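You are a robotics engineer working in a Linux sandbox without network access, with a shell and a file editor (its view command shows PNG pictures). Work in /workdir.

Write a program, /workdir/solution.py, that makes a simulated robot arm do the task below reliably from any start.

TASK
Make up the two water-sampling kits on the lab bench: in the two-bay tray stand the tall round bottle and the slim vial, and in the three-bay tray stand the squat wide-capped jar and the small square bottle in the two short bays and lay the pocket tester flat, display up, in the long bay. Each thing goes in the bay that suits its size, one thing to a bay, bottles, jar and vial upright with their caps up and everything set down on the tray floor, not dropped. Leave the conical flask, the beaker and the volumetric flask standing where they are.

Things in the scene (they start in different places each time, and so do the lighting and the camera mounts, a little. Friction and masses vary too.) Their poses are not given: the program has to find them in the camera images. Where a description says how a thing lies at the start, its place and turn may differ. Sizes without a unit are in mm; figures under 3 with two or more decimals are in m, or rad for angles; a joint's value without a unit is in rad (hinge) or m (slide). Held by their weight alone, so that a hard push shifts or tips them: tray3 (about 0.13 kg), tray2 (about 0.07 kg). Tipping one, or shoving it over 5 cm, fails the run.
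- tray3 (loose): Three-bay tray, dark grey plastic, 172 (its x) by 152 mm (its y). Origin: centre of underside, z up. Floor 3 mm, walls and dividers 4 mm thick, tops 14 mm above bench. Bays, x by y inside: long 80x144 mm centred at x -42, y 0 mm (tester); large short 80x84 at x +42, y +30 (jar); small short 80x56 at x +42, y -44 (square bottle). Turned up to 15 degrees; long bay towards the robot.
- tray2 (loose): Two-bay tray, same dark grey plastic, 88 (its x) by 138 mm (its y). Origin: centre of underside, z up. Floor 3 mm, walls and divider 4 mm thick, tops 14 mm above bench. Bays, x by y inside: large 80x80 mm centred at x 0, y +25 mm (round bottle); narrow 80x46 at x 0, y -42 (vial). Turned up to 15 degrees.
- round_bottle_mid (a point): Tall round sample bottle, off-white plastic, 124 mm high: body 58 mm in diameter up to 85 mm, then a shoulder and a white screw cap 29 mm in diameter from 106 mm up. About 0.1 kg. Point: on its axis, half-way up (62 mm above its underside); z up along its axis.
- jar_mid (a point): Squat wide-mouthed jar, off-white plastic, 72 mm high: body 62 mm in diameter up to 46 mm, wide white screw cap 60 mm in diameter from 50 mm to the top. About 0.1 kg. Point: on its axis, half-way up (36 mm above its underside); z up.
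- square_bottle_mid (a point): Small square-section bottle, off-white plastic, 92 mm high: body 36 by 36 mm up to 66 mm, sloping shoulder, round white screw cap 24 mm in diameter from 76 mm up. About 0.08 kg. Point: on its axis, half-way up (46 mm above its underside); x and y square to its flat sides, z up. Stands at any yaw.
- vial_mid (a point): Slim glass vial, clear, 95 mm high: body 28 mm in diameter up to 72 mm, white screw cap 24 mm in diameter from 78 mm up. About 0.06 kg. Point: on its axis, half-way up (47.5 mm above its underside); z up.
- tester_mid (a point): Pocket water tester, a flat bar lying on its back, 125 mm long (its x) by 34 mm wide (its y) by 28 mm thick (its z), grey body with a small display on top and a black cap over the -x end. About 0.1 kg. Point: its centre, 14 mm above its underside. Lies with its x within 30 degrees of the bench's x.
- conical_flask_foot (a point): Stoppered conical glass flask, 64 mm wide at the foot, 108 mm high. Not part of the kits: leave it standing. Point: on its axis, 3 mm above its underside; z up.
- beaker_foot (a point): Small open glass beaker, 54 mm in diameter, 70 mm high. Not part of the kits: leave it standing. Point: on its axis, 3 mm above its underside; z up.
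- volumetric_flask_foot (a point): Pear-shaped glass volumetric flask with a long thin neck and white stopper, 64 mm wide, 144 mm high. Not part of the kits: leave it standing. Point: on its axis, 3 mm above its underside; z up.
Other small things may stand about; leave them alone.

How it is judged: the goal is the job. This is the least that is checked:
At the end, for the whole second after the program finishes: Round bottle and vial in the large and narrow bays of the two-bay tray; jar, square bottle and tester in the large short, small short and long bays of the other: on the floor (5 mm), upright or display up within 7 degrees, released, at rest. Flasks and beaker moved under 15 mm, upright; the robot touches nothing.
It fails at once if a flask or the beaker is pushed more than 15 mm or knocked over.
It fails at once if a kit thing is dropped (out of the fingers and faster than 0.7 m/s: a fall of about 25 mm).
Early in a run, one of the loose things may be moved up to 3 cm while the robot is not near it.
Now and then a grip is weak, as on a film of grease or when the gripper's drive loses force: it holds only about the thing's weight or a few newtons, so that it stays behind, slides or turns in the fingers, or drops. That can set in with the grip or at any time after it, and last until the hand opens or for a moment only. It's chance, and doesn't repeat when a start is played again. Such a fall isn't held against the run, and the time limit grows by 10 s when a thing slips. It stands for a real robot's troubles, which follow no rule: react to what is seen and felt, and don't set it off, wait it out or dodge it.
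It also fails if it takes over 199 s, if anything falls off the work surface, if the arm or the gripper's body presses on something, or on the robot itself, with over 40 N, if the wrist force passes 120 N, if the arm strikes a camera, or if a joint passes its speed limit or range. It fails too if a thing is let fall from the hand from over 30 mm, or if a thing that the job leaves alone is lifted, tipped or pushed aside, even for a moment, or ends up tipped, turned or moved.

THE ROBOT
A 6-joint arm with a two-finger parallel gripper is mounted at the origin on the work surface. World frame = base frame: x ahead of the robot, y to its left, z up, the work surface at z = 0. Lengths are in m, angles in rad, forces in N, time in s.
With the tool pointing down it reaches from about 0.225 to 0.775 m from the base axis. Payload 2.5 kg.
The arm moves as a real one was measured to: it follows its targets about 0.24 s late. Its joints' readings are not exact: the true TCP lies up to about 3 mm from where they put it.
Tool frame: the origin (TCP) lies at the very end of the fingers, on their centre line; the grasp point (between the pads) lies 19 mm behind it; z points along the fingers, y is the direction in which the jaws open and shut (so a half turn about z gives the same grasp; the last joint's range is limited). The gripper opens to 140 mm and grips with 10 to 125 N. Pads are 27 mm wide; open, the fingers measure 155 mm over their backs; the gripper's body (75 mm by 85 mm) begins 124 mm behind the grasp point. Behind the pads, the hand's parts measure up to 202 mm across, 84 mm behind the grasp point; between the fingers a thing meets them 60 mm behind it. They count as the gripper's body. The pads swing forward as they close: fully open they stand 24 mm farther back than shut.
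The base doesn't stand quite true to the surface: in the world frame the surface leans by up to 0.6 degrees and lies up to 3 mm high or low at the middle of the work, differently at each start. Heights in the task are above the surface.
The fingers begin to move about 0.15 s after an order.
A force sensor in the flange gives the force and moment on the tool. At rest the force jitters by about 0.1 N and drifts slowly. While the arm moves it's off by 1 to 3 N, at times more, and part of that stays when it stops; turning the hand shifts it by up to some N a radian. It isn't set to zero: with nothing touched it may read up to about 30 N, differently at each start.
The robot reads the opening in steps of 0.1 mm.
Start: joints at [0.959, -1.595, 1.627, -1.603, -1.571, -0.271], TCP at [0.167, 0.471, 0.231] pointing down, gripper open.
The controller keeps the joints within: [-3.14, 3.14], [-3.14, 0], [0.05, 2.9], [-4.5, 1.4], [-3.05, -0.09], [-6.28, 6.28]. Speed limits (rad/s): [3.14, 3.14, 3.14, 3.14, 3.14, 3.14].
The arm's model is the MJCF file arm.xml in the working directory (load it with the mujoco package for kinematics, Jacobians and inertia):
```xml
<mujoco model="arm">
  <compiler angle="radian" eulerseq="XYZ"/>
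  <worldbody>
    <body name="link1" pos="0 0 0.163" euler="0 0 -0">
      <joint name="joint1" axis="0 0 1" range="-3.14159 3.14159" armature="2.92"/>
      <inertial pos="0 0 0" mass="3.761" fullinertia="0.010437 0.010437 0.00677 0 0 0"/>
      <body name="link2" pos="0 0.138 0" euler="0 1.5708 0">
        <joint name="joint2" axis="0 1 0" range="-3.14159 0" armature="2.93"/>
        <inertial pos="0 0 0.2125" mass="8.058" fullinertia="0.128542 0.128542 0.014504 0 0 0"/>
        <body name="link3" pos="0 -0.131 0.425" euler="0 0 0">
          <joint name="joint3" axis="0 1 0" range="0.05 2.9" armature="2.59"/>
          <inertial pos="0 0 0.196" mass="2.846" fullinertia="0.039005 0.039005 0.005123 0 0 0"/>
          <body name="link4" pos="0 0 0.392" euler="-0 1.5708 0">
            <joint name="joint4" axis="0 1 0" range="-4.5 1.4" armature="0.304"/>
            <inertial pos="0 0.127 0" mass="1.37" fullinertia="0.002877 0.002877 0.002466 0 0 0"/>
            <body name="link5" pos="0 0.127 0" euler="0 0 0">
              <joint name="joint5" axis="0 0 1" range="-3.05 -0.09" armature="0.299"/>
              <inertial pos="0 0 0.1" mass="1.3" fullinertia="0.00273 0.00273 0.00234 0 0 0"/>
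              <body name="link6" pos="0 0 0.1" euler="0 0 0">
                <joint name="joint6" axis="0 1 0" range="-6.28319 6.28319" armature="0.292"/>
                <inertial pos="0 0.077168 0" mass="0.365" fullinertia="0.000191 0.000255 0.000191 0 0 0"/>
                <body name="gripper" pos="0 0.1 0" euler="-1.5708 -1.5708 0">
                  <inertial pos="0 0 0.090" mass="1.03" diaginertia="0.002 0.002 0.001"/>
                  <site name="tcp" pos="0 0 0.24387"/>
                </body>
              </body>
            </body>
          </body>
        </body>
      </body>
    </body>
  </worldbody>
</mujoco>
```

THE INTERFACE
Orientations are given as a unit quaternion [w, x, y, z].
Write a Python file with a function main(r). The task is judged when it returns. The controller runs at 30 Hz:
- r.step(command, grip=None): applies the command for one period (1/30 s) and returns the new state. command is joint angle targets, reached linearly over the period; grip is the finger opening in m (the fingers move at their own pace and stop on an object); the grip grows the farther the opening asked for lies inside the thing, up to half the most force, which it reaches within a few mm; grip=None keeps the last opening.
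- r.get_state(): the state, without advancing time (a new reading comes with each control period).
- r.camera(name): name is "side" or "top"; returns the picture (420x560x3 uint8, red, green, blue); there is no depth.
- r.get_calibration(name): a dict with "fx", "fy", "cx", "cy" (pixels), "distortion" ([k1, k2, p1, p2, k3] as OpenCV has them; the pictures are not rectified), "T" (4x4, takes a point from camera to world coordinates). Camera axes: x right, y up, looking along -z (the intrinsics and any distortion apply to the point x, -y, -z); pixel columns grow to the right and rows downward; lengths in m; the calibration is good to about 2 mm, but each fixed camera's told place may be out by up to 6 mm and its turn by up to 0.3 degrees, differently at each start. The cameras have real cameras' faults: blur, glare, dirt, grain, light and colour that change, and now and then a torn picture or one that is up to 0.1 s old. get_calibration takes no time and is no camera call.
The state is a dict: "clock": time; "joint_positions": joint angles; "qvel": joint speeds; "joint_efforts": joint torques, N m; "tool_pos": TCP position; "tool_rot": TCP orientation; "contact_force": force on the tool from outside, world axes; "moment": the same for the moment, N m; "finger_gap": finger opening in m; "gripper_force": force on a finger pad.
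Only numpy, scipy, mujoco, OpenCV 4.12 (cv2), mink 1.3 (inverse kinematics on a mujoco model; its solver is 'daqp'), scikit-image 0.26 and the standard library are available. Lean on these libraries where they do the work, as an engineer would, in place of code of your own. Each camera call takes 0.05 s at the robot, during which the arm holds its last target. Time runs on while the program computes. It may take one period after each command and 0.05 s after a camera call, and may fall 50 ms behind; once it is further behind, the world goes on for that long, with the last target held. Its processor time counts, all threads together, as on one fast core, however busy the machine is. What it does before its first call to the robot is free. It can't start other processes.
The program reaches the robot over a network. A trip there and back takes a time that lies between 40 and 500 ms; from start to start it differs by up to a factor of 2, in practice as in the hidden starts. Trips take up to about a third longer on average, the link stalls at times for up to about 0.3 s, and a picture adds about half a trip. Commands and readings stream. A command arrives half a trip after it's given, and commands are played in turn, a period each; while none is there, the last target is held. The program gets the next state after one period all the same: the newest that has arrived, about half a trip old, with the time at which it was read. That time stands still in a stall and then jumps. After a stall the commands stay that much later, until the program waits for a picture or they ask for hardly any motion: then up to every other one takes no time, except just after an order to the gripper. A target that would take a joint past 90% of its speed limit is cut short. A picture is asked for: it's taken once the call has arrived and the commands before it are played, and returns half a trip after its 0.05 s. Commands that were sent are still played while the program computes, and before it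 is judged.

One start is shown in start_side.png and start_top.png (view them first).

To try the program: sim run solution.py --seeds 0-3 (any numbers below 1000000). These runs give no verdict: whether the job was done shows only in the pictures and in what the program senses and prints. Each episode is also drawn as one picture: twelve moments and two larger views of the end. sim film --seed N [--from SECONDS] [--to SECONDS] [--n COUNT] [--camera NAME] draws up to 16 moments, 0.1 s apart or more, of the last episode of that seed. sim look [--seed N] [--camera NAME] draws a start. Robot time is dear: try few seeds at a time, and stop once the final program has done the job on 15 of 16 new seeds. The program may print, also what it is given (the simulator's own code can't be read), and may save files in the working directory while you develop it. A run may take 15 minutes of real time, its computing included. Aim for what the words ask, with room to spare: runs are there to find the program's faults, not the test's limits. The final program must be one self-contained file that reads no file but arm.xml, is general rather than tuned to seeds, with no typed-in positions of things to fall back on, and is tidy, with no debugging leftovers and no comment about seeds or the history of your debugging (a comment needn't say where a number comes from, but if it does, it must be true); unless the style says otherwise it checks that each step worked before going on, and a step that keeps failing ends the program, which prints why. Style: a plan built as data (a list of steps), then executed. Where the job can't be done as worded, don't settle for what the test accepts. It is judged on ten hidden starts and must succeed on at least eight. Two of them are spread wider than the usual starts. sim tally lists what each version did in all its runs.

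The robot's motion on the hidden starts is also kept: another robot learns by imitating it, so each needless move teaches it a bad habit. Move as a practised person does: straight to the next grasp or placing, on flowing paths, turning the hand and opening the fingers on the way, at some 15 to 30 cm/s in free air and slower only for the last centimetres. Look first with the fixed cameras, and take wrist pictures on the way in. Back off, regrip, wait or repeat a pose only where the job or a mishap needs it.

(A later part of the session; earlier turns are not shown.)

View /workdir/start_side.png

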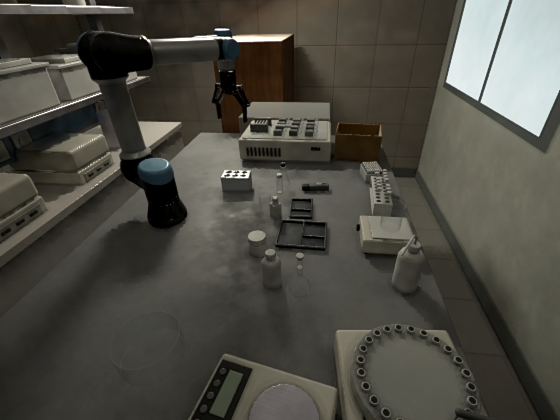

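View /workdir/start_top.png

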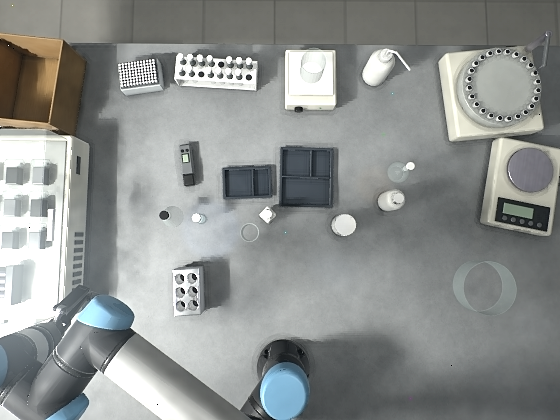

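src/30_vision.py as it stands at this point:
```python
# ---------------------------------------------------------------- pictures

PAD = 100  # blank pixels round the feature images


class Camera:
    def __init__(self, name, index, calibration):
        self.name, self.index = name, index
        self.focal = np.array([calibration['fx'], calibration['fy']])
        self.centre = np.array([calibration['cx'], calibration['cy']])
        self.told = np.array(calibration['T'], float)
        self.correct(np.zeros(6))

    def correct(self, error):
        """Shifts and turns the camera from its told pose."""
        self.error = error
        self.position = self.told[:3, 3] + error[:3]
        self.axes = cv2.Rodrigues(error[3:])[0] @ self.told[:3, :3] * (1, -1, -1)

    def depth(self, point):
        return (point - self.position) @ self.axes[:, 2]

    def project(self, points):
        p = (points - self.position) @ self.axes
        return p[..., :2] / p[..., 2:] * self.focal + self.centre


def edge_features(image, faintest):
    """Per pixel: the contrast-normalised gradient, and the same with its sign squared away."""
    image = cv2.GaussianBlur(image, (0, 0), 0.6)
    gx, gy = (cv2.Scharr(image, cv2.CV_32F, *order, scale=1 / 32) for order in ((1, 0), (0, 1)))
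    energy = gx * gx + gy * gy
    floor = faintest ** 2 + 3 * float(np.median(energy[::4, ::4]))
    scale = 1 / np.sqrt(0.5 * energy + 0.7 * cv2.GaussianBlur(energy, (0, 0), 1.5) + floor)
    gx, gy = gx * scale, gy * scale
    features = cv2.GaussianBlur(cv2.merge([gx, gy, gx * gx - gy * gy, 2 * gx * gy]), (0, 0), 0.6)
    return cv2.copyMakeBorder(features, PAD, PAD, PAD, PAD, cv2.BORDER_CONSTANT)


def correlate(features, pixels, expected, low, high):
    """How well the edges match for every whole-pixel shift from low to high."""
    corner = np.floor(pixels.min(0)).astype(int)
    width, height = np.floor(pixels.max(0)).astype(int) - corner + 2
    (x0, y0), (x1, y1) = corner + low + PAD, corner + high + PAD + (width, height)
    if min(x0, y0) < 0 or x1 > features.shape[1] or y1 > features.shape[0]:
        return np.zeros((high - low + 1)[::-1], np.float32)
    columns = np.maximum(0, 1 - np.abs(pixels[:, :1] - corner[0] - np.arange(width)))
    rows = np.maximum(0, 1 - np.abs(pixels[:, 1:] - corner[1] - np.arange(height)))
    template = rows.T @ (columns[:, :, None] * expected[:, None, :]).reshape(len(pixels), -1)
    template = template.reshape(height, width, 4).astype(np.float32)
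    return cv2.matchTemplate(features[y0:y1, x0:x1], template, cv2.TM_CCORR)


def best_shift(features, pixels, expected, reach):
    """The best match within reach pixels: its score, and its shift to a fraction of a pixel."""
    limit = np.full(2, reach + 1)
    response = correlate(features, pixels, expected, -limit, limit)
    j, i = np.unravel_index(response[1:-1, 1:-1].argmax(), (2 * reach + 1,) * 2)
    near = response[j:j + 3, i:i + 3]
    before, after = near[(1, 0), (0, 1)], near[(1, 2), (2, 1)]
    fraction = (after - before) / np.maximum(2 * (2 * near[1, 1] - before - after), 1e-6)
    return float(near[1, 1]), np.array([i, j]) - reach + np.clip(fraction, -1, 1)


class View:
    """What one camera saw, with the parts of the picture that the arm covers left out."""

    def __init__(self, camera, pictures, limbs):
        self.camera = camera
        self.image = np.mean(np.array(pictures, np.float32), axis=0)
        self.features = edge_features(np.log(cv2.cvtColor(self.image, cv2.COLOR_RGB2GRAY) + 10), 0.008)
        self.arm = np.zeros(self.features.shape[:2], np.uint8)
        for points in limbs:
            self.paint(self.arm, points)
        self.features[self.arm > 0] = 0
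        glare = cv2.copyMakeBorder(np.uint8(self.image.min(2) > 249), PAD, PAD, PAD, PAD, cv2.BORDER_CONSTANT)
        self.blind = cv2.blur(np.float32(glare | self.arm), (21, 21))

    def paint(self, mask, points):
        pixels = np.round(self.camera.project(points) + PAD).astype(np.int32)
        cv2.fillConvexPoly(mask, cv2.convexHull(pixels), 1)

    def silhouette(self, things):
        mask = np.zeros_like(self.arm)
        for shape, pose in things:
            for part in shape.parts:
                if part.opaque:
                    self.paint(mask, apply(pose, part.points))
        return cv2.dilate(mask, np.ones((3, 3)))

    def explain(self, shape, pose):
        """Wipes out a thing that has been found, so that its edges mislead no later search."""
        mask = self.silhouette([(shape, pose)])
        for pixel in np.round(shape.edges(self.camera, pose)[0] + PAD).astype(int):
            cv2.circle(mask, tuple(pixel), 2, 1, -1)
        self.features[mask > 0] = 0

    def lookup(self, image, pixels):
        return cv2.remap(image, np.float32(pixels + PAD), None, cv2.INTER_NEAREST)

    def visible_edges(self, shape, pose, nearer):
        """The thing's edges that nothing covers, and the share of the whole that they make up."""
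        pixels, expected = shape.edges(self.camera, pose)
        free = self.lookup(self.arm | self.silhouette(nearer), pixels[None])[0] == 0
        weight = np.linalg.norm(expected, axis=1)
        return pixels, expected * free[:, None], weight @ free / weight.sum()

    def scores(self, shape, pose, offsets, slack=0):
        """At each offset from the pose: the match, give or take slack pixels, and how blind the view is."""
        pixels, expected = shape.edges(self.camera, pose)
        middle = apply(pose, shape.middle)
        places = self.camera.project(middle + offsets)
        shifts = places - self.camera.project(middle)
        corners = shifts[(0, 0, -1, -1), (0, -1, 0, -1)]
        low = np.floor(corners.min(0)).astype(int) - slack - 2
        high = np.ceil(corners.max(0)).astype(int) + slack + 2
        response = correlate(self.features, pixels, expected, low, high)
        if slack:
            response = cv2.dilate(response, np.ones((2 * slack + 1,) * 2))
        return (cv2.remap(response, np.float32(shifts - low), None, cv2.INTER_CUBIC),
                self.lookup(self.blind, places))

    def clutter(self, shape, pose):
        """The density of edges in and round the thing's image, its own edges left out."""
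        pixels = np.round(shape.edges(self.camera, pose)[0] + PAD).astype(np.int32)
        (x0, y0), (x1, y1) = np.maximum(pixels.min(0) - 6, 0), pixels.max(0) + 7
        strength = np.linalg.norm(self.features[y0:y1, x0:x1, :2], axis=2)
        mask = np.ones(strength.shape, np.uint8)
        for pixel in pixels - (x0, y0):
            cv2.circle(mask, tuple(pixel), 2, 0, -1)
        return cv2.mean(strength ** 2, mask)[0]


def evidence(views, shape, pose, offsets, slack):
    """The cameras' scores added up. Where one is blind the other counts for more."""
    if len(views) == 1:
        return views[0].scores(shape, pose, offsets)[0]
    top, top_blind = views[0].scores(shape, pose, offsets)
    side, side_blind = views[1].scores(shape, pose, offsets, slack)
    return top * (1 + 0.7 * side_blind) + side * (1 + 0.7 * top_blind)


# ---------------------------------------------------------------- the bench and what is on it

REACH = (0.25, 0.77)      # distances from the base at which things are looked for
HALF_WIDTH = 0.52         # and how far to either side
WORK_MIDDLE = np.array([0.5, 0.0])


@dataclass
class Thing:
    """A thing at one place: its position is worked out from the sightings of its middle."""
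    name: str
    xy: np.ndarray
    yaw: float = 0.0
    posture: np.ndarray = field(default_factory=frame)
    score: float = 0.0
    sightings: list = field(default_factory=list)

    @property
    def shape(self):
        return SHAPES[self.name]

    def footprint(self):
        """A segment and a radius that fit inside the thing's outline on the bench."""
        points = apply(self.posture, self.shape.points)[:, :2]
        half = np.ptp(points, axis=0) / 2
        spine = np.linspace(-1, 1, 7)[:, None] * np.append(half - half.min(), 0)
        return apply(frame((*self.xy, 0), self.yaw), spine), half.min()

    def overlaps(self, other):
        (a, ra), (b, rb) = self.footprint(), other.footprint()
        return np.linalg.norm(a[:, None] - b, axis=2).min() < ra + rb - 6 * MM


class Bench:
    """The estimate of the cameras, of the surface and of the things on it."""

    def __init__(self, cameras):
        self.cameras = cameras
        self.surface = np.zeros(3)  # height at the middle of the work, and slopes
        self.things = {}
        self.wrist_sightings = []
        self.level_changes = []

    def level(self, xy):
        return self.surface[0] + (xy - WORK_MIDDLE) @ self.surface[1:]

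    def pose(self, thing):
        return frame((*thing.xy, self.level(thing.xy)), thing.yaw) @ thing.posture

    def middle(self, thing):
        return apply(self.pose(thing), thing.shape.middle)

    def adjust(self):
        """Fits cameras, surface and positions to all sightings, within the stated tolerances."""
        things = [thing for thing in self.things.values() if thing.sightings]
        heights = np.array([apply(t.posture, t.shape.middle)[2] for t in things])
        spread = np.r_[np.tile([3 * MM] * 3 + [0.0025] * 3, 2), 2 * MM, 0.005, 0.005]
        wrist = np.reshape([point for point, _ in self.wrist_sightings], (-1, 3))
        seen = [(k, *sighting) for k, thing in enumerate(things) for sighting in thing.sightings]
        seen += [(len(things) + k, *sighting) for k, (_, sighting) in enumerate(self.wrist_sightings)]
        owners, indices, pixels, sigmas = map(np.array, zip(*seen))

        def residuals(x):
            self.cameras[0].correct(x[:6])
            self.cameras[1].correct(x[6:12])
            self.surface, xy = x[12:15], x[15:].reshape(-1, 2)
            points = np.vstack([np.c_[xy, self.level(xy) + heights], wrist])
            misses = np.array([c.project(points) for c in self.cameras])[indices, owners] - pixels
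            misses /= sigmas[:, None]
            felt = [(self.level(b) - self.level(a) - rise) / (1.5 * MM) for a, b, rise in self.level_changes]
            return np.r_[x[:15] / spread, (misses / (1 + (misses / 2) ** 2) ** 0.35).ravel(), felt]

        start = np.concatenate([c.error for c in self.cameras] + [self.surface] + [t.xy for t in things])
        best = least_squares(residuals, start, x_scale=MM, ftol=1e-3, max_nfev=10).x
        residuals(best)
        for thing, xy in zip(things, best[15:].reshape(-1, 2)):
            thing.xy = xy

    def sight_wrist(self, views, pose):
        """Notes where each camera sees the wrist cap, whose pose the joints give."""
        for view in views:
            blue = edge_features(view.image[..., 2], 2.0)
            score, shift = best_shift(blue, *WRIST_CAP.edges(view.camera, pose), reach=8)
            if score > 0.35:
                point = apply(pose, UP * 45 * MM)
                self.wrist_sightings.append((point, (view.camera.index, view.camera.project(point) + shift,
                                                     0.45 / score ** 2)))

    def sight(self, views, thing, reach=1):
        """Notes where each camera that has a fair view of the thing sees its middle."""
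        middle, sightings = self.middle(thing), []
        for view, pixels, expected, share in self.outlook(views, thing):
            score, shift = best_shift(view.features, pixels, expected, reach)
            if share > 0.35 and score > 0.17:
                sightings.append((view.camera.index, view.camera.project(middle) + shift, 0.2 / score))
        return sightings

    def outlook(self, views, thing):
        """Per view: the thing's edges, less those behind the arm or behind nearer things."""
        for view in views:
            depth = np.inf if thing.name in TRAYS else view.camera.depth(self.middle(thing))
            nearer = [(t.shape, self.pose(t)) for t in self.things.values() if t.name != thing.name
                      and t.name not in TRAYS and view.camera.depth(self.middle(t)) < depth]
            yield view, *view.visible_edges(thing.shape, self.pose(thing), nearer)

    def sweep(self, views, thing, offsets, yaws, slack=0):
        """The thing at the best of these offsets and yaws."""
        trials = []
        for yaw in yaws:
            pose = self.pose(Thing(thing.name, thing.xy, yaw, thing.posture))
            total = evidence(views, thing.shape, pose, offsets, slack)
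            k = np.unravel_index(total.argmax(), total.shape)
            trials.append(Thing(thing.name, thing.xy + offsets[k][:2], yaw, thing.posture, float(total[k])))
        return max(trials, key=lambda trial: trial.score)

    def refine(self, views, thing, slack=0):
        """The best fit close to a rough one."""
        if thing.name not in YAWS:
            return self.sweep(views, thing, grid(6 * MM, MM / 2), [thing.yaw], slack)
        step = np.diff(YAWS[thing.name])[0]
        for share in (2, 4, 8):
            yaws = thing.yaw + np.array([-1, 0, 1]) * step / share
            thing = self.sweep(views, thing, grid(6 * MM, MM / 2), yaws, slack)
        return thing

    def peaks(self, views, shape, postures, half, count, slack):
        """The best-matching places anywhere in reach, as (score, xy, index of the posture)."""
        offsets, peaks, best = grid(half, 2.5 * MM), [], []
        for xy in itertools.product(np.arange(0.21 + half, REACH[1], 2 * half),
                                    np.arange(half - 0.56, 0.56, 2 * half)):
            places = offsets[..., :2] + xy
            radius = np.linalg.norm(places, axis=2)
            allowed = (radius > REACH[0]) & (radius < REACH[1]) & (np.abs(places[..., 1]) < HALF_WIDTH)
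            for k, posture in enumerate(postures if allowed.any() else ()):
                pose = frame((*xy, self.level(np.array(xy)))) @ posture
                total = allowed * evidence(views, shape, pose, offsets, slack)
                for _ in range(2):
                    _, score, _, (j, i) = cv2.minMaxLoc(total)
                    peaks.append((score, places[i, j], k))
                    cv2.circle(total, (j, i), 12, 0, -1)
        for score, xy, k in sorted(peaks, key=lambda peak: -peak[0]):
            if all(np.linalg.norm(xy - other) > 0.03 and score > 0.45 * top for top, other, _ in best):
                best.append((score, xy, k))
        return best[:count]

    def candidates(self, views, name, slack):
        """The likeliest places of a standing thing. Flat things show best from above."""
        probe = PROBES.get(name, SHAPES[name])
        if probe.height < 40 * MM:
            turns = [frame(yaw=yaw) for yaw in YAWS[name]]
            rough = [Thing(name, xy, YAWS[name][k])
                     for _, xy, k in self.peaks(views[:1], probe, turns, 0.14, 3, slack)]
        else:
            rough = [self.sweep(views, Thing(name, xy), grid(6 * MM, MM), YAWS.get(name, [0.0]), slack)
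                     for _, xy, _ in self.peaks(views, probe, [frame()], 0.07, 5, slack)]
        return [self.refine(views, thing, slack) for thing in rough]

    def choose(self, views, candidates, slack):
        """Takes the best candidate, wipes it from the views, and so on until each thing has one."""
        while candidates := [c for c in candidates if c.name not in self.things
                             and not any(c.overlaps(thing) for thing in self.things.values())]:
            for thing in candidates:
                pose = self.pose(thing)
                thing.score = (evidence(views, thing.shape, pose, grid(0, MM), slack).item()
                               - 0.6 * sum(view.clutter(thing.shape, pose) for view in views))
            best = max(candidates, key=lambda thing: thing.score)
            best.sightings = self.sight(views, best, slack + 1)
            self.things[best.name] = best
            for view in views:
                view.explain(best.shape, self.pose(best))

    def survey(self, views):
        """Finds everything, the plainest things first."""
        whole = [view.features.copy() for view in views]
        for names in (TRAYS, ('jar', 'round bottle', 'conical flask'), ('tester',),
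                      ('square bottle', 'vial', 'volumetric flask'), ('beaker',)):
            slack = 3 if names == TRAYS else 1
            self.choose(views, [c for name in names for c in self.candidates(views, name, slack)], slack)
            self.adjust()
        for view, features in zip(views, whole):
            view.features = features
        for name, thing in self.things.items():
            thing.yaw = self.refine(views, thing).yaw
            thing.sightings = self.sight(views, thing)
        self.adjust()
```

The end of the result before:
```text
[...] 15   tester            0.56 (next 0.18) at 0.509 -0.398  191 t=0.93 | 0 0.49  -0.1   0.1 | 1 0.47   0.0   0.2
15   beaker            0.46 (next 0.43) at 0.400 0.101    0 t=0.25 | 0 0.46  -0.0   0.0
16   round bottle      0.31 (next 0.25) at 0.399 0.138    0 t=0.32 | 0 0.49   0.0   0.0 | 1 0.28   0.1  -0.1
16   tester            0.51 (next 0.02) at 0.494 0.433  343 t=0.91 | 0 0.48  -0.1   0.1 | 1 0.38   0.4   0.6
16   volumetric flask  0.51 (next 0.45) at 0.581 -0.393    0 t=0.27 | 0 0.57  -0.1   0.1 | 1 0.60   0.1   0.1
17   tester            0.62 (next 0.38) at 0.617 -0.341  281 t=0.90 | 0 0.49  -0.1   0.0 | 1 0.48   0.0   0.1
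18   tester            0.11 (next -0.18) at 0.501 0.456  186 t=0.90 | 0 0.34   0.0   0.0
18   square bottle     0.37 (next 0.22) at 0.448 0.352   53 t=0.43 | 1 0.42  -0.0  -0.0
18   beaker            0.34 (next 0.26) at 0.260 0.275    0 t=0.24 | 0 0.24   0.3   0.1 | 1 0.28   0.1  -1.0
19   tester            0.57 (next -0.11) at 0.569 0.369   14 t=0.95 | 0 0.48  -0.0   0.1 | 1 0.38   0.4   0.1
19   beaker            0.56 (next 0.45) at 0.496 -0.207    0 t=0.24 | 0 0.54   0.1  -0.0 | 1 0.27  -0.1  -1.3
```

```bash
cd /workdir; export OMP_NUM_THREADS=1 OPENBLAS_NUM_THREADS=1; python - <<'E'
s=open('src/30_vision.py').read()
s=s.rstrip('\n')+'''

    def follow(self, views, thing):
        """Looks for a known thing at and near its place: 'there', 'moved', 'gone' or 'hidden'."""
        outlook = [(view, best_shift(view.features, pixels, expected, 1)[0] / share)
                   for view, pixels, expected, share in self.outlook(views, thing)
                   if share > 0.45 and not view.dazzled(self.middle(thing))]
        if not outlook:
            return 'hidden'
        views, scores = zip(*outlook)
        nearby = self.sweep(views, thing, grid(40 * MM, 2 * MM), [thing.yaw])
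        if np.linalg.norm(nearby.xy - thing.xy) > 5 * MM and nearby.score > 0.22 * len(views):
            nearby = self.refine(views, nearby)
            sightings = self.sight(views, nearby)
            if (sum(0.2 / sigma for _, _, sigma in sightings) > max(1.4 * sum(scores), 0.3 * len(views))
                    and not any(nearby.overlaps(other) for other in self.neighbours(thing))):
                thing.xy, thing.yaw, thing.sightings = nearby.xy, nearby.yaw, sightings
                return 'moved'
        if max(scores) < 0.2:
            return 'gone'
        thing.sightings = thing.sightings[-4:] + self.sight(views, thing)
        return 'there'

    def neighbours(self, thing):
        """The things that this one cannot share its place with."""
        return [other for other in self.things.values() if other.name != thing.name
                and not {other.name, thing.name} & set(TRAYS)]


'''
s=s.replace('''    def visible_edges(''','''    def dazzled(self, point):
        return self.lookup(self.blind, self.camera.project(point)[None, None]).item() > 0.85

    def visible_edges(''')
open('src/30_vision.py','w').write(s)
E
cat > src/40_arm.py <<'E'
# ---------------------------------------------------------------- the arm and its hand

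SPEED, LIFT_SPEED, TURN_SPEED = 0.27, 0.22, 1.5
RAMP = 0.45    # s taken to get up to speed
LEAD = 0.11    # s of velocity added to the targets, against the arm's sluggishness
DOWN = turn('x', np.pi)
HALF_TURN = frame(yaw=np.pi)

# The hand in the tool frame: its body, and the finger on the +y side with its pad's face at y = 0.
PALM = (box((-38, 38), (-43, 43), (-244, -143)), box((-20, 20), (-68, 68), (-175, -125)))
FINGER = (box((-13.5, 13.5), (0, 8), (-66, 0)),
          np.vstack([box((-14, 14), (0, 12), (-45, -66)), box((-19, 19), (2, 31), (-74, -125))]))
BALL = lathe((0, -55), (39, -39), (55, 0), (39, 39), (0, 55), n=8)


def setback(gap):
    """How far behind the TCP the finger tips stand: they swing on links 100 mm long."""
    return 0.1 * (1 - np.sqrt(1 - (gap / 0.2 - 0.049) ** 2))


def finger_poses(hand, gap):
    offset = frame((0, gap / 2, -setback(gap)))
    return hand @ offset, hand @ HALF_TURN @ offset


def rotation_between(a, b):
    return Rotation.from_matrix(b[:3, :3] @ a[:3, :3].T).as_rotvec()


def ease(t, start, duration):
    """Progress from 0 to 1 at an even speed, with smooth ramps at both ends."""
    ramp = min(RAMP, duration / 2)

    def travelled(x):
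        x = np.maximum(x, 0)
        inside = np.minimum(x, ramp)
        return x - inside / 2 - ramp / (2 * np.pi) * np.sin(np.pi * inside / ramp)

    t = np.clip(t - start, 0, duration)
    return (travelled(t) - travelled(t - duration + ramp)) / (duration - ramp)


def time_for(distance, speed):
    cruise = abs(distance) / speed
    return cruise + RAMP if cruise > RAMP else max(2 * np.sqrt(cruise * RAMP), DT)


def arc(start, goal, gaps, height, rise, fall):
    """Up to a height, across and down, blended; straight for the first `rise` and last `fall`."""
    up, down = height - start[2, 3], height - goal[2, 3]
    shift, spin = (goal - start)[:3, 3] * (1, 1, 0), rotation_between(start, goal)
    t_up, t_down = time_for(up, LIFT_SPEED), 1.25 * time_for(down, LIFT_SPEED)
    t_across = max(time_for(np.linalg.norm(shift), SPEED), time_for(np.linalg.norm(spin), TURN_SPEED))
    share = np.linspace(0, 1, 50)
    across_at = np.interp(rise, up * ease(share * t_up, 0, t_up), share * t_up) if up > MM else 0
    landing = np.interp(fall, down * ease(share * t_down, 0, t_down), share * t_down) if down > MM else 0
    down_at = max(across_at + t_across + landing - t_down, t_up - RAMP / 2 if up > MM else 0)
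    t = np.arange(DT, max(down_at + t_down, across_at + t_across, t_up) + DT, DT)
    across = ease(t, across_at, t_across)
    poses = np.tile(start, (len(t), 1, 1))
    poses[:, :3, :3] = Rotation.from_rotvec(across[:, None] * spin).as_matrix() @ start[:3, :3]
    poses[:, :3, 3] += across[:, None] * shift
    poses[:, 2, 3] += up * ease(t, 0, t_up) - down * ease(t, down_at, t_down)
    return poses, gaps[0] + (gaps[1] - gaps[0]) * np.clip(2 * across - 0.2, 0, 1)


class Arm:
    def __init__(self):
        self.model = mujoco.MjModel.from_xml_path('arm.xml')
        self.configuration = mink.Configuration(self.model)
        self.task = mink.FrameTask('tcp', 'site', position_cost=1.0, orientation_cost=0.5)
        self.limits = [mink.ConfigurationLimit(self.model)]

    def connect(self, robot):
        self.robot = robot
        self.state = robot.get_state()
        self.target = np.array(self.state['joint_positions'])
        self.gap = self.state['finger_gap']

    def tool_pose(self, joints):
        self.configuration.update(joints)
        return self.configuration.get_transform_frame_to_world('tcp', 'site').as_matrix()

    @property
    def pose(self):
        """Where the hand has been told to be."""
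        return self.tool_pose(self.target)

    def wrist_cap(self):
        self.configuration.update(self.state['joint_positions'])
        data = self.configuration.data
        pose = frame(data.body('link6').xpos)
        pose[:3, :3] = data.body('link5').xmat.reshape(3, 3)
        return pose @ turn('x', np.pi / 2)

    def limbs(self):
        """Point clouds whose convex hulls cover the arm and the hand."""
        hand = self.tool_pose(self.state['joint_positions'])
        data = self.configuration.data
        upper_arm = data.body('link2')
        elbow = upper_arm.xpos + 0.425 * upper_arm.xmat[2::3]
        chain = [data.body('link1').xpos, upper_arm.xpos, elbow,
                 *(data.body(name).xpos for name in ('link3', 'link4', 'link5', 'link6', 'gripper'))]
        return ([np.vstack([a + BALL, b + BALL]) for a, b in itertools.pairwise(chain)]
                + [apply(hand, points) for points in PALM]
                + [apply(pose, points) for pose in finger_poses(hand, self.state['finger_gap']) for points in FINGER])

    def solve(self, poses):
        """Joint angles along a path that starts at the present target."""
        self.configuration.update(self.target)
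        path = []
        for pose in poses:
            self.task.set_target(mink.SE3.from_matrix(pose))
            for _ in range(12):
                velocity = mink.solve_ik(self.configuration, [self.task], 1.0, 'daqp', 1e-8, limits=self.limits)
                self.configuration.integrate_inplace(velocity, 1.0)
                if np.abs(velocity).max() < 0.01:
                    break
            if np.abs(self.task.compute_error(self.configuration)).max() > MM:
                raise Mishap(f'the arm cannot reach {pose[:3, 3].round(3)}')
            path.append(self.configuration.q.copy())
        return np.array(path)

    def step(self, joints=None, gap=None, lead=0.0):
        if joints is not None:
            self.target = joints
        order = None if gap is None or abs(gap - self.gap) < 1e-5 else float(gap)
        self.gap = self.gap if order is None else order
        self.state = self.robot.step(self.target + lead, grip=order)

    def wait(self, seconds):
        for _ in range(round(seconds / DT)):
            self.step()

    def move(self, poses, gaps=None, stop=lambda: False):
        """Follows a path, a pose per period. Tells whether `stop` cut it short."""
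        path = self.solve(poses)
        speeds = np.diff(np.vstack([self.target, path]), axis=0) / DT
        if np.abs(speeds).max() > 2.6:
            raise Mishap('the path would turn a joint too fast')
        speeds[-1] = 0
        for k, joints in enumerate(path):
            self.step(joints, None if gaps is None else gaps[k], LEAD * speeds[k])
            if stop():
                self.step()
                return True
        return False


class Space:
    """Distances from the hand, and from what it holds, to the things on the bench."""
    FAR = 0.03

    def __init__(self):
        self.names = list(SHAPES)
        bodies = [[part.points for part in SHAPES[name].parts if part.opaque or np.ptp(part.points[:, 2]) > MM]
                  for name in self.names] + [PALM, FINGER, FINGER]
        spec = mujoco.MjSpec()
        for index, clouds in enumerate(bodies):
            body = spec.worldbody.add_body()
            body.add_freejoint()
            for k, points in enumerate(clouds):
                spec.add_mesh(name=f'{index}.{k}', uservert=points.ravel())
                body.add_geom(type=mujoco.mjtGeom.mjGEOM_MESH, meshname=f'{index}.{k}', margin=self.FAR)
        self.model = spec.compile()
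        self.data = mujoco.MjData(self.model)
        self.owner = self.model.geom_bodyid - 1

    def put(self, index, pose):
        self.data.qpos[7 * index:7 * index + 3] = pose[:3, 3]
        mujoco.mju_mat2Quat(self.data.qpos[7 * index + 3:7 * index + 7], pose[:3, :3].ravel())

    def distances(self, layout, hands, gaps, load=None):
        """One row per hand pose, one column per thing. A load is (name, its pose in the hand)."""
        count = len(self.names)
        moving = [count, count + 1, count + 2] + ([self.names.index(load[0])] if load else [])
        standing = [self.names.index(name) for name in layout if not load or name != load[0]]
        for index in standing:
            self.put(index, layout[self.names[index]])
        self.model.geom_contype[:] = np.isin(self.owner, moving)
        self.model.geom_conaffinity[:] = np.isin(self.owner, standing)
        table = np.full((len(hands), count), self.FAR)
        for row, hand, gap in zip(table, hands, np.broadcast_to(gaps, len(hands))):
            poses = [hand, *finger_poses(hand, gap)] + ([hand @ load[1]] if load else [])
            for index, pose in zip(moving, poses):
                self.put(index, pose)
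            mujoco.mj_kinematics(self.model, self.data)
            mujoco.mj_collision(self.model, self.data)
            a, b = self.owner[self.data.contact.geom].T
            np.minimum.at(row, np.where(np.isin(a, moving), b, a), self.data.contact.dist)
        return table

    def route(self, layout, start, goal, gaps, floor, load=None):
        """The lowest, roundest arc that keeps its distance. The TCP crosses no lower than `floor`."""
        ends = self.distances(layout, [start, goal], gaps, load).min(0)
        needed = np.minimum(0.022, np.where(ends > 8 * MM, 0.7 * ends, ends - 2 * MM))
        needed[[self.names.index(name) for name in TRAYS]] = -np.inf

        def clear(*shape):
            poses, openings = arc(start, goal, gaps, *shape)
            return (self.distances(layout, poses[::2], openings[::2], load) >= needed).all()

        lowest = max(start[2, 3], goal[2, 3], floor)
        height = next((h for h in lowest + np.arange(0, 0.16, 0.02) if clear(h, 1, 1)), None)
        if height is None:
            raise Mishap('there is no clear way for the hand')
        straights = np.arange(0.025, 0.2, 0.02)
        rise = next((s for s in straights if clear(height, s, 1)), 1)
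        fall = next((s for s in straights if clear(height, rise, s)), 1)
        return arc(start, goal, gaps, height, rise, fall)


E
cat > src/50_plan.py <<'E'
# ---------------------------------------------------------------- planning

@dataclass(frozen=True)
class Grip:
    """A way to hold a thing, in mm: the width between the pads and where the tips are on it."""
    width: float
    height: float
    room: float = 28   # how much wider the fingers stand on the way in
    along: float = 0
    cost: float = 0

    @property
    def opening(self):
        return (self.width + self.room) * MM

    @property
    def parting(self):
        return (self.width + 16) * MM

    @property
    def hand(self):
        """The hand's pose in the thing's frame."""
        return frame((self.along * MM, 0, self.height * MM)) @ DOWN @ frame(UP * setback(self.width * MM))


GRIPS = {
    'tester': (Grip(34, 11), Grip(34, 11, 18, cost=0.3),
               Grip(34, 11, 20, along=16, cost=0.5), Grip(34, 11, 20, along=-16, cost=0.5)),
    'jar': (Grip(62, 30), Grip(62, 36, 18, cost=0.3), Grip(60, 54, 20, cost=0.6)),
    'square bottle': (Grip(36, 38), Grip(36, 50, 20, cost=0.3)),
    'round bottle': (Grip(58, 60), Grip(29, 108, cost=0.6)),
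    'vial': (Grip(28, 44), Grip(28, 56, 20, cost=0.3), Grip(24, 80, 24, cost=0.6)),
}

# The turns about its own axis at which a thing can be gripped, and at which it can go in its bay.
ANY_TURN = np.radians(np.arange(0, 180, 15))
TURNS = {'tester': ((0.0,), (np.pi / 2,)), 'square bottle': ((0.0, np.pi / 2),) * 2}


@dataclass(frozen=True)
class Transfer:
    name: str
    grip: Grip
    pick_turn: float
    place_turn: float


@dataclass(frozen=True)
class Step:
    action: str
    transfer: Transfer = None

    def __str__(self):
        return self.action.replace('_', ' ') + (f' ({self.transfer.name})' if self.transfer else '')


def bay_pose(bench, name):
    """The middle of the floor of the thing's bay."""
    tray_name, (x, y, _, _) = BAYS[name]
    pose = bench.pose(bench.things[tray_name]) @ frame((x * MM, y * MM, 0))
    pose[2, 3] = bench.level(pose[:2, 3]) + FLOOR
    return pose


def pick_pose(bench, name, grip, angle):
    return bench.pose(bench.things[name]) @ frame(yaw=angle) @ grip.hand


def place_pose(bench, name, grip, angle):
    return bay_pose(bench, name) @ frame(yaw=angle) @ grip.hand


def nearer_way(start, goal):
    """The goal or its half turn, which is the same grasp, whichever is the smaller turn away."""
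    return min((goal, goal @ HALF_TURN), key=lambda pose: np.linalg.norm(rotation_between(start, pose)))


def turning(a, b):
    """The angle between the jaw lines of every pose in a and every pose in b."""
    return np.arccos(np.minimum(np.abs(np.array(a)[:, :3, 1] @ np.array(b)[:, :3, 1].T), 1))


def choose_transfers(bench, space, hand, names):
    """The order and the grips that leave the fingers most room for the least travel and turning."""
    before = {name: bench.pose(thing) for name, thing in bench.things.items()}
    after = before | {name: bay_pose(bench, name) @ frame(yaw=np.pi / 2 * (name == 'tester')) for name in names}
    options = {name: [] for name in names}
    for name in names:
        pick_turns, place_turns = TURNS.get(name, (ANY_TURN, ANY_TURN))
        for grip in GRIPS[name]:
            picks = [pick_pose(bench, name, grip, angle) for angle in pick_turns]
            places = [place_pose(bench, name, grip, angle) for angle in place_turns]
            gaps = [grip.opening] * len(picks) + [grip.parting] * len(places)
            tables = [space.distances({k: v for k, v in layout.items() if k != name}, picks + places, gaps)
                      for layout in (before, after)]
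            for table in tables:
                table[len(picks):, space.names.index(BAYS[name][0])] = space.FAR
            options[name].append((grip, pick_turns, place_turns, picks, places, *tables))

    def best_transfer(name, done, hand):
        choices = []
        for grip, pick_turns, place_turns, picks, places, now, later in options[name]:
            room = np.where([other in done for other in space.names], later, now).min(1)
            squeeze = (np.maximum(0.02 - room, 0) / 0.01) ** 2
            cost = (grip.cost + 0.25 * (turning([hand], picks).T + turning(picks, places))
                    + squeeze[:len(picks), None] + squeeze[len(picks):])
            i, j = np.unravel_index(cost.argmin(), cost.shape)
            travel = np.linalg.norm(picks[i][:2, 3] - hand[:2, 3])
            choices.append((cost[i, j] + 2 * travel, places[j], Transfer(name, grip, pick_turns[i], place_turns[j])))
        return min(choices, key=lambda choice: choice[0])

    best = {frozenset(): {None: (0.0, hand, [])}}
    for size in range(len(names)):
        for done in [done for done in best if len(done) == size]:
            for (spent, pose, transfers), name in itertools.product(best[done].values(), names):
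                if name not in done:
                    cost, place, transfer = best_transfer(name, done, pose)
                    endings = best.setdefault(done | {name}, {})
                    if name not in endings or spent + cost < endings[name][0]:
                        endings[name] = (spent + cost, place, transfers + [transfer])
    return min(best[frozenset(names)].values(), key=lambda ending: ending[0])[2]


def build_plan(transfers):
    steps = [Step(action, transfer) for transfer in transfers
             for action in ('reach', 'grasp', 'carry', 'release')]
    return steps + [Step('withdraw'), Step('inspect')]


E
cat > src/60_job.py <<'E'
# ---------------------------------------------------------------- execution

GRIP_FORCE = 20.0   # N: light enough that the thing gives way in the fingers when it lands
TOUCH = 5.0         # N
CREEP = 0.01        # m/s
UNSETTLED = 15.0    # s from the start during which a thing is looked at again just before its grasp
ATTEMPTS = 4


class Replan(Exception):
    """The bench is no longer as the plan took it to be."""


class Job:
    def __init__(self, robot):
        self.arm, self.space = Arm(), Space()
        self.robot = robot
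        self.arm.connect(robot)
        self.bench = Bench([Camera(name, index, robot.get_calibration(name))
                            for index, name in enumerate(('top', 'side'))])
        self.status = {}       # what the last look said of each thing
        self.looked_at = 0.0
        self.held = None

    # ---- seeing

    def photograph(self, count=1):
        pictures = [[self.robot.camera(camera.name) for camera in self.bench.cameras] for _ in range(count)]
        self.arm.state = self.robot.get_state()
        self.looked_at = self.arm.state['clock']
        limbs = self.arm.limbs()
        return [View(camera, shots, limbs) for camera, shots in zip(self.bench.cameras, zip(*pictures))]

    def survey(self):
        self.bench.things = {}
        self.bench.survey(self.photograph(3))
        missing = [name for name in (*TRAYS, *BAYS) if name not in self.bench.things]
        if missing:
            raise Mishap('not found: ' + ', '.join(missing))

    def look(self, count=1):
        """Brings the cameras' poses and the places of all things up to date."""
        views = self.photograph(count)
        if np.abs(self.arm.state['qvel']).max() < 0.02:
            self.bench.sight_wrist(views, self.arm.wrist_cap())
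        self.status = {name: self.bench.follow(views, thing)
                       for name, thing in self.bench.things.items() if name != self.held}
        self.bench.adjust()
        for name, status in self.status.items():
            if status == 'moved':
                print(f'the {name} has moved')
        return views

    def in_bay(self, name):
        thing, (_, _, length, width) = self.bench.things[name], BAYS[name][1]
        pose = np.linalg.inv(bay_pose(self.bench, name)) @ self.bench.pose(thing)
        reach = np.abs(apply(pose, thing.shape.points)[:, :2]).max(0)
        return pose[2, 2] > 0.99 and (reach < np.array([length, width]) * MM / 2 + 4 * MM).all()

    # ---- moving

    def route(self, goal, gap, load=None):
        """A path over the things, and over any glassware whose place is in doubt."""
        things = self.bench.things
        layout = {name: self.bench.pose(thing) for name, thing in things.items()}
        doubtful = [SHAPES[name].height for name in GLASSWARE if name not in things or things[name].score < 0.38]
        floor = max([50 * MM] + doubtful) + 20 * MM + (load[1][2, 3] if load else 0)
        return self.space.route(layout, self.arm.pose, goal, (self.arm.gap, gap), floor, load)

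    def go(self, goal, gap):
        self.arm.move(*self.route(goal, gap))

    def go_straight(self, goal, stop=lambda: False):
        start = self.arm.pose
        poses, _ = arc(start, goal, (0, 0), max(start[2, 3], goal[2, 3]), 0, 0.02)
        return self.arm.move(poses, stop=stop)

    # ---- the steps

    def reach(self, transfer):
        """Brings the open hand round the thing, with a look on the way if its place is in doubt."""
        name, grip = transfer.name, transfer.grip
        goal = nearer_way(self.arm.pose, pick_pose(self.bench, name, grip, transfer.pick_turn))
        if self.looked_at > UNSETTLED and self.status.get(name) in ('there', 'moved'):
            return self.go(goal, grip.opening)
        above = goal.copy()
        above[2, 3] = max(self.bench.pose(self.bench.things[name])[2, 3] + SHAPES[name].height + 0.025, 0.07)
        if np.abs(above - self.arm.pose).max() > MM:
            self.go(above, grip.opening)
            self.arm.wait(0.15)
        self.look()
        if 'moved' in self.status.values():
            raise Replan
        if self.status[name] == 'gone':
            raise Mishap(f'the {name} is not where it was')
        self.go_straight(nearer_way(self.arm.pose, pick_pose(self.bench, name, grip, transfer.pick_turn)))

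    def grasp(self, transfer):
        width = transfer.grip.width * MM
        for gap in np.linspace(self.arm.gap, width - 2 * MM, 8)[1:]:
            self.arm.step(gap=gap)
        self.held = transfer.name
        self.look()
        self.arm.step()
        state = self.arm.state
        if state['gripper_force'] < 2 or abs(state['finger_gap'] - width) > 4 * MM:
            raise Mishap(f'the fingers closed to {state["finger_gap"] / MM:.0f} mm, not on the {transfer.name}')

    def carry(self, transfer):
        """Takes the thing to its bay and lowers it until it is felt to stand."""
        arm, name = self.arm, transfer.name
        picked = pick_pose(self.bench, name, transfer.grip, transfer.pick_turn)
        goal = nearer_way(arm.pose, place_pose(self.bench, name, transfer.grip, transfer.place_turn))
        goal[2, 3] += arm.pose[2, 3] - picked[2, 3]
        load = (name, np.linalg.inv(arm.pose) @ self.bench.pose(self.bench.things[name]))
        poses, _ = self.route(frame(UP * 8 * MM) @ goal, arm.gap, load)
        poses = np.concatenate([poses, np.tile(poses[-1], (round(0.013 / CREEP / DT), 1, 1))])
        creeping = np.maximum(np.arange(len(poses)) - (len(poses) - 0.016 / CREEP / DT), 0)
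        poses[:, 2, 3] -= creeping * CREEP * DT
        forces, loose = [], []

        def landed():
            state = arm.state
            forces.append(state['contact_force'][2])
            loose.append(state['gripper_force'] < 0.5 and state['finger_gap'] < arm.gap + 0.3 * MM)
            if sum(loose[-3:]) == 3:
                raise Mishap(f'the {name} slipped out of the fingers')
            near = np.linalg.norm(state['tool_pos'][:2] - goal[:2, 3]) < 0.01
            return near and len(forces) > 20 and forces[-1] - np.median(forces[-20:-2]) > TOUCH

        touched = arm.move(poses, stop=landed)
        rise = arm.state['tool_pos'][2] - goal[2, 3]
        if touched and rise > 7 * MM:
            raise Mishap(f'the {name} touched down {rise / MM:.0f} mm early')
        source, bay = self.bench.things[name].xy, bay_pose(self.bench, name)
        if touched:
            self.bench.level_changes.append(
                (source, bay[:2, 3], self.bench.level(bay[:2, 3]) - self.bench.level(source) + rise))
        standing = arm.pose @ load[1]
        self.bench.things[name] = Thing(name, bay[:2, 3], np.arctan2(standing[1, 0], standing[0, 0]), frame(UP * FLOOR))

    def release(self, transfer):
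        for gap in np.linspace(self.arm.gap, transfer.grip.parting, 6)[1:]:
            self.arm.step(gap=gap)
        self.look()
        self.arm.step()
        if self.arm.state['finger_gap'] < self.arm.gap - 3 * MM:
            raise Mishap('the fingers did not open')
        self.held = None
        if 'moved' in self.status.values():
            raise Replan

    def withdraw(self, _=None):
        """Lifts the hand clear of everything."""
        goal = self.arm.pose
        goal[2, 3] = max(goal[2, 3], 0.17)
        self.go_straight(goal)
        self.arm.wait(0.15)

    def inspect(self, _=None):
        self.look()
        wrong = [name for name in BAYS if self.status[name] == 'gone' or not self.in_bay(name)]
        if wrong:
            raise Mishap('not in its bay: ' + ', '.join(wrong))

    # ---- running the plan

    def plan(self):
        waiting = [name for name in BAYS if not self.in_bay(name)]
        return build_plan(choose_transfers(self.bench, self.space, self.arm.pose, waiting))

    def recover(self):
        self.arm.wait(0.3)
        self.arm.step(gap=self.arm.gap + 0.03)
        self.arm.wait(0.4)
        self.held = None
        self.withdraw()
        self.look()

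    def run(self):
        self.survey()
        plan, failures = self.plan(), Counter()
        while plan:
            step = plan.pop(0)
            try:
                getattr(self, step.action)(step.transfer)
            except Replan:
                plan = self.plan()
            except Mishap as mishap:
                failures[str(step)] += 1
                print(f'{step}: {mishap}')
                if failures[str(step)] >= ATTEMPTS:
                    return print(f'giving up: {step} failed {ATTEMPTS} times')
                self.recover()
                plan = self.plan()
        print('both kits are made up')


def main(r):
    Job(r).run()
E
cat > dev/wrap.py <<'E'

# ======== development logging ========
import pickle as _pk, time as _time, traceback as _tb, os as _os
class _Rec:
    def __init__(s,r): s.r=r; s.log=[]; s.shots=[]; s.cal={}
    def step(s,q,grip=None):
        st=s.r.step(q,grip=grip); s.log.append((np.array(q),grip,st)); return st
    def get_state(s): return s.r.get_state()
    def camera(s,n):
        im=s.r.camera(n); s.shots.append((n,im,s.r.get_state())); return im
    def get_calibration(s,n): s.cal[n]=s.r.get_calibration(n); return s.cal[n]
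def main(r):
    rec=_Rec(r); job=Job(rec); ev=[]
    key=int(abs(rec.cal['top']['T'][0][3])*1e9%1e6); print('KEY',key)
    def save(): _pk.dump(dict(log=rec.log,shots=rec.shots,cal=rec.cal,ev=ev),open('/workdir/data/run_%d.pkl'%key,'wb'))
    def wrap(n):
        f=getattr(job,n)
        def g(*a,**k):
            t0=r.get_state()['clock']; i0=len(rec.log); old={m:t.xy.copy() for m,t in job.bench.things.items()}
            try:
                out=f(*a,**k)
                if n=='plan': print('   plan',[(s.transfer.name,GRIPS[s.transfer.name].index(s.transfer.grip) if s.transfer.grip in GRIPS[s.transfer.name] else 'L') for s in out if s.action=='reach'])
                return out
            finally:
                b=job.bench; st=r.get_state()
                ev.append((n,t0,st['clock'],i0,len(rec.log),len(rec.shots),str(a[0].name) if a and hasattr(a[0],'name') else '',{m:b.pose(t) for m,t in b.things.items()},[c.error.copy() for c in b.cameras],b.surface.copy(),dict(job.status)))
                if n=='look':
                    odd={m:(v,np.round((b.things[m].xy-old[m])*1e3).tolist()) if v=='moved' else v for m,v in job.status.items() if v in('moved','gone')}
                    if odd: print('   look %.1f'%t0,odd)
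                if n=='carry':
                    F=np.array([l[2]['contact_force'] for l in rec.log[i0:]]); G=[l[2]['gripper_force'] for l in rec.log[i0:]]
                    if len(F): print('   carry %-13s %.1f-%.1f grip %.0f..%.0f gap %.1f rise %s'%(a[0].name,t0,st['clock'],min(G),max(G),st['finger_gap']*1e3, '%.1f'%(1e3*(b.level_changes[-1][2]-b.level(b.level_changes[-1][1])+b.level(b.level_changes[-1][0]))) if b.level_changes else '-'))
        setattr(job,n,g)
    for n in('survey','look','plan','reach','grasp','carry','release','withdraw','inspect','recover'): wrap(n)
    try: job.run()
    except Exception: print(_tb.format_exc())
    finally: save()
E
cat > dev/build.sh <<'E'
cd /workdir; cat src/*.py > solution.py; cat solution.py dev/wrap.py > dev/logged.py
E
cat > dev/go.sh <<'E'
cd /workdir; bash dev/build.sh; sim run dev/logged.py --seeds $1 > /tmp/o.txt; python - <<'P'
import re,os
t=open('/tmp/o.txt').read()
for blk in re.split(r'(?m)^(?=seed \d+:)',t):
    m=re.match(r'seed (\d+):.*?KEY (\d+)',blk,re.S)
    if m and os.path.exists(f'data/run_{m[2]}.pkl'): os.rename(f'data/run_{m[2]}.pkl',f'data/r{m[1]}.pkl')
print(re.sub(r' *KEY \d+\n|  printed:\n|\(forces smoothed.*?\)','',t))
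P
E
bash dev/build.sh; cat > dev/fake.py <<'E'
import sys,pickle,time; sys.path.insert(0,'.')
from solution import *
class R:
    def __init__(s,d): s.d=d; s.k=0
    def get_state(s): return s.d['state']
    def get_calibration(s,n): return s.d['cal'][n]
    def camera(s,n): s.k+=1; return s.d[n][s.k//2%4]
for sd in map(int,sys.argv[1:]):
    j=Job(R(pickle.load(open(f'data/s{sd}.pkl','rb'))))
    t=time.process_time(); j.survey(); t1=time.process_time(); j.look(); t2=time.process_time(); p=j.plan(); t3=time.process_time()
    print(sd,'survey %.2f look %.2f plan %.2f'%(t1-t,t2-t1,t3-t2),{k:v for k,v in j.status.items() if v!='there'})
    for s in p:
        if s.action=='reach':
            tr=s.transfer; b=j.bench; t=time.process_time(); out=''
            for goal,gap,load in((pick_pose(b,tr.name,tr.grip,tr.pick_turn),tr.grip.opening,0),(place_pose(b,tr.name,tr.grip,tr.place_turn),tr.grip.parting,1)):
                goal=nearer_way(j.arm.pose,goal)
                ld=(tr.name,np.linalg.inv(j.arm.pose)@b.pose(b.things[tr.name])) if load else None
                P,G=j.route(goal,gap,ld); q=j.arm.solve(P); j.arm.target=q[-1]; j.arm.gap=gap
                lay={n:b.pose(x) for n,x in b.things.items() if n!=tr.name and (n not in TRAYS or not load)}
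                out+=' | T=%.1f H=%.3f v=%.2f qd=%.1f room=%.0f'%(len(P)*DT,P[:,2,3].max(),np.linalg.norm(np.diff(P[:,:3,3],axis=0),axis=1).max()/DT,np.abs(np.diff(q,axis=0)).max()/DT,1e3*j.space.distances(lay,[goal],gap).min())
            st=j.arm.pose@ld[1]; b.things[tr.name]=Thing(tr.name,st[:2,3],np.arctan2(st[1,0],st[0,0]),frame(UP*FLOOR))
            print('  %-14s'%tr.name,GRIPS[tr.name].index(tr.grip),out,'cpu %.2f'%(time.process_time()-t))
E
python dev/fake.py 0 4 10 14
```

```text
0 survey 4.62 look 0.36 plan 0.30 {}
  tester         0  | T=2.3 H=0.231 v=0.31 qd=0.6 room=30 | T=2.3 H=0.120 v=0.30 qd=1.8 room=28 cpu 0.24
  square bottle  0  | T=2.2 H=0.110 v=0.27 qd=0.5 room=30 | T=2.5 H=0.107 v=0.27 qd=0.5 room=30 cpu 0.27
  round bottle   0  | T=1.9 H=0.130 v=0.27 qd=0.8 room=30 | T=1.9 H=0.127 v=0.27 qd=0.6 room=30 cpu 0.26
  jar            0  | T=1.8 H=0.129 v=0.30 qd=0.9 room=20 | T=2.7 H=0.157 v=0.31 qd=0.8 room=23 cpu 0.52
  vial           0  | T=2.0 H=0.110 v=0.27 qd=0.9 room=30 | T=3.2 H=0.194 v=0.34 qd=0.6 room=22 cpu 0.72
4 survey 8.04 look 0.52 plan 0.34 {}
  square bottle  0  | T=3.1 H=0.231 v=0.31 qd=0.7 room=30 | T=2.3 H=0.107 v=0.27 qd=0.9 room=30 cpu 0.28
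  vial           0  | T=2.7 H=0.110 v=0.27 qd=1.2 room=21 | T=1.8 H=0.114 v=0.27 qd=0.5 room=30 cpu 0.45
  round bottle   0  | T=2.4 H=0.130 v=0.27 qd=0.5 room=30 | T=2.8 H=0.187 v=0.31 qd=0.6 room=20 cpu 0.58
  tester         0  | T=2.2 H=0.130 v=0.31 qd=1.1 room=30 | T=3.2 H=0.160 v=0.34 qd=1.4 room=21 cpu 0.72
  jar            0  | T=2.8 H=0.130 v=0.29 qd=0.7 room=30 | T=3.2 H=0.177 v=0.34 qd=0.8 room=20 cpu 0.71
10 survey 8.41 look 0.50 plan 0.30 {}
  vial           0  | T=2.9 H=0.231 v=0.31 qd=0.8 room=30 | T=2.3 H=0.192 v=0.34 qd=1.0 room=30 cpu 0.40
  square bottle  0  | T=2.0 H=0.110 v=0.27 qd=1.0 room=30 | T=2.7 H=0.127 v=0.28 qd=0.6 room=30 cpu 0.32
  round bottle   0  | T=1.9 H=0.110 v=0.27 qd=0.6 room=30 | T=1.7 H=0.127 v=0.27 qd=0.8 room=30 cpu 0.27
  tester         0  | T=2.0 H=0.130 v=0.31 qd=0.5 room=30 | T=2.5 H=0.080 v=0.27 qd=0.5 room=22 cpu 0.34
  jar            0  | T=1.6 H=0.090 v=0.27 qd=0.7 room=29 | T=2.0 H=0.097 v=0.27 qd=0.8 room=20 cpu 0.31
14 survey 6.57 look 0.42 plan 0.19 {}
  tester         0  | T=2.3 H=0.231 v=0.31 qd=1.5 room=25 | T=3.3 H=0.100 v=0.28 qd=0.5 room=20 cpu 0.29
  round bottle   0  | T=1.9 H=0.130 v=0.25 qd=0.6 room=30 | T=2.4 H=0.187 v=0.31 qd=0.6 room=30 cpu 0.37
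  square bottle  0  | T=1.8 H=0.110 v=0.27 qd=0.5 room=25 | T=3.0 H=0.187 v=0.34 qd=0.6 room=30 cpu 0.37
  jar            0  | T=2.4 H=0.110 v=0.28 qd=0.7 room=30 | T=2.6 H=0.117 v=0.27 qd=0.6 room=21 cpu 0.35
  vial           0  | T=2.1 H=0.110 v=0.27 qd=0.8 room=30 | T=1.8 H=0.114 v=0.27 qd=0.6 room=22 cpu 0.27
```

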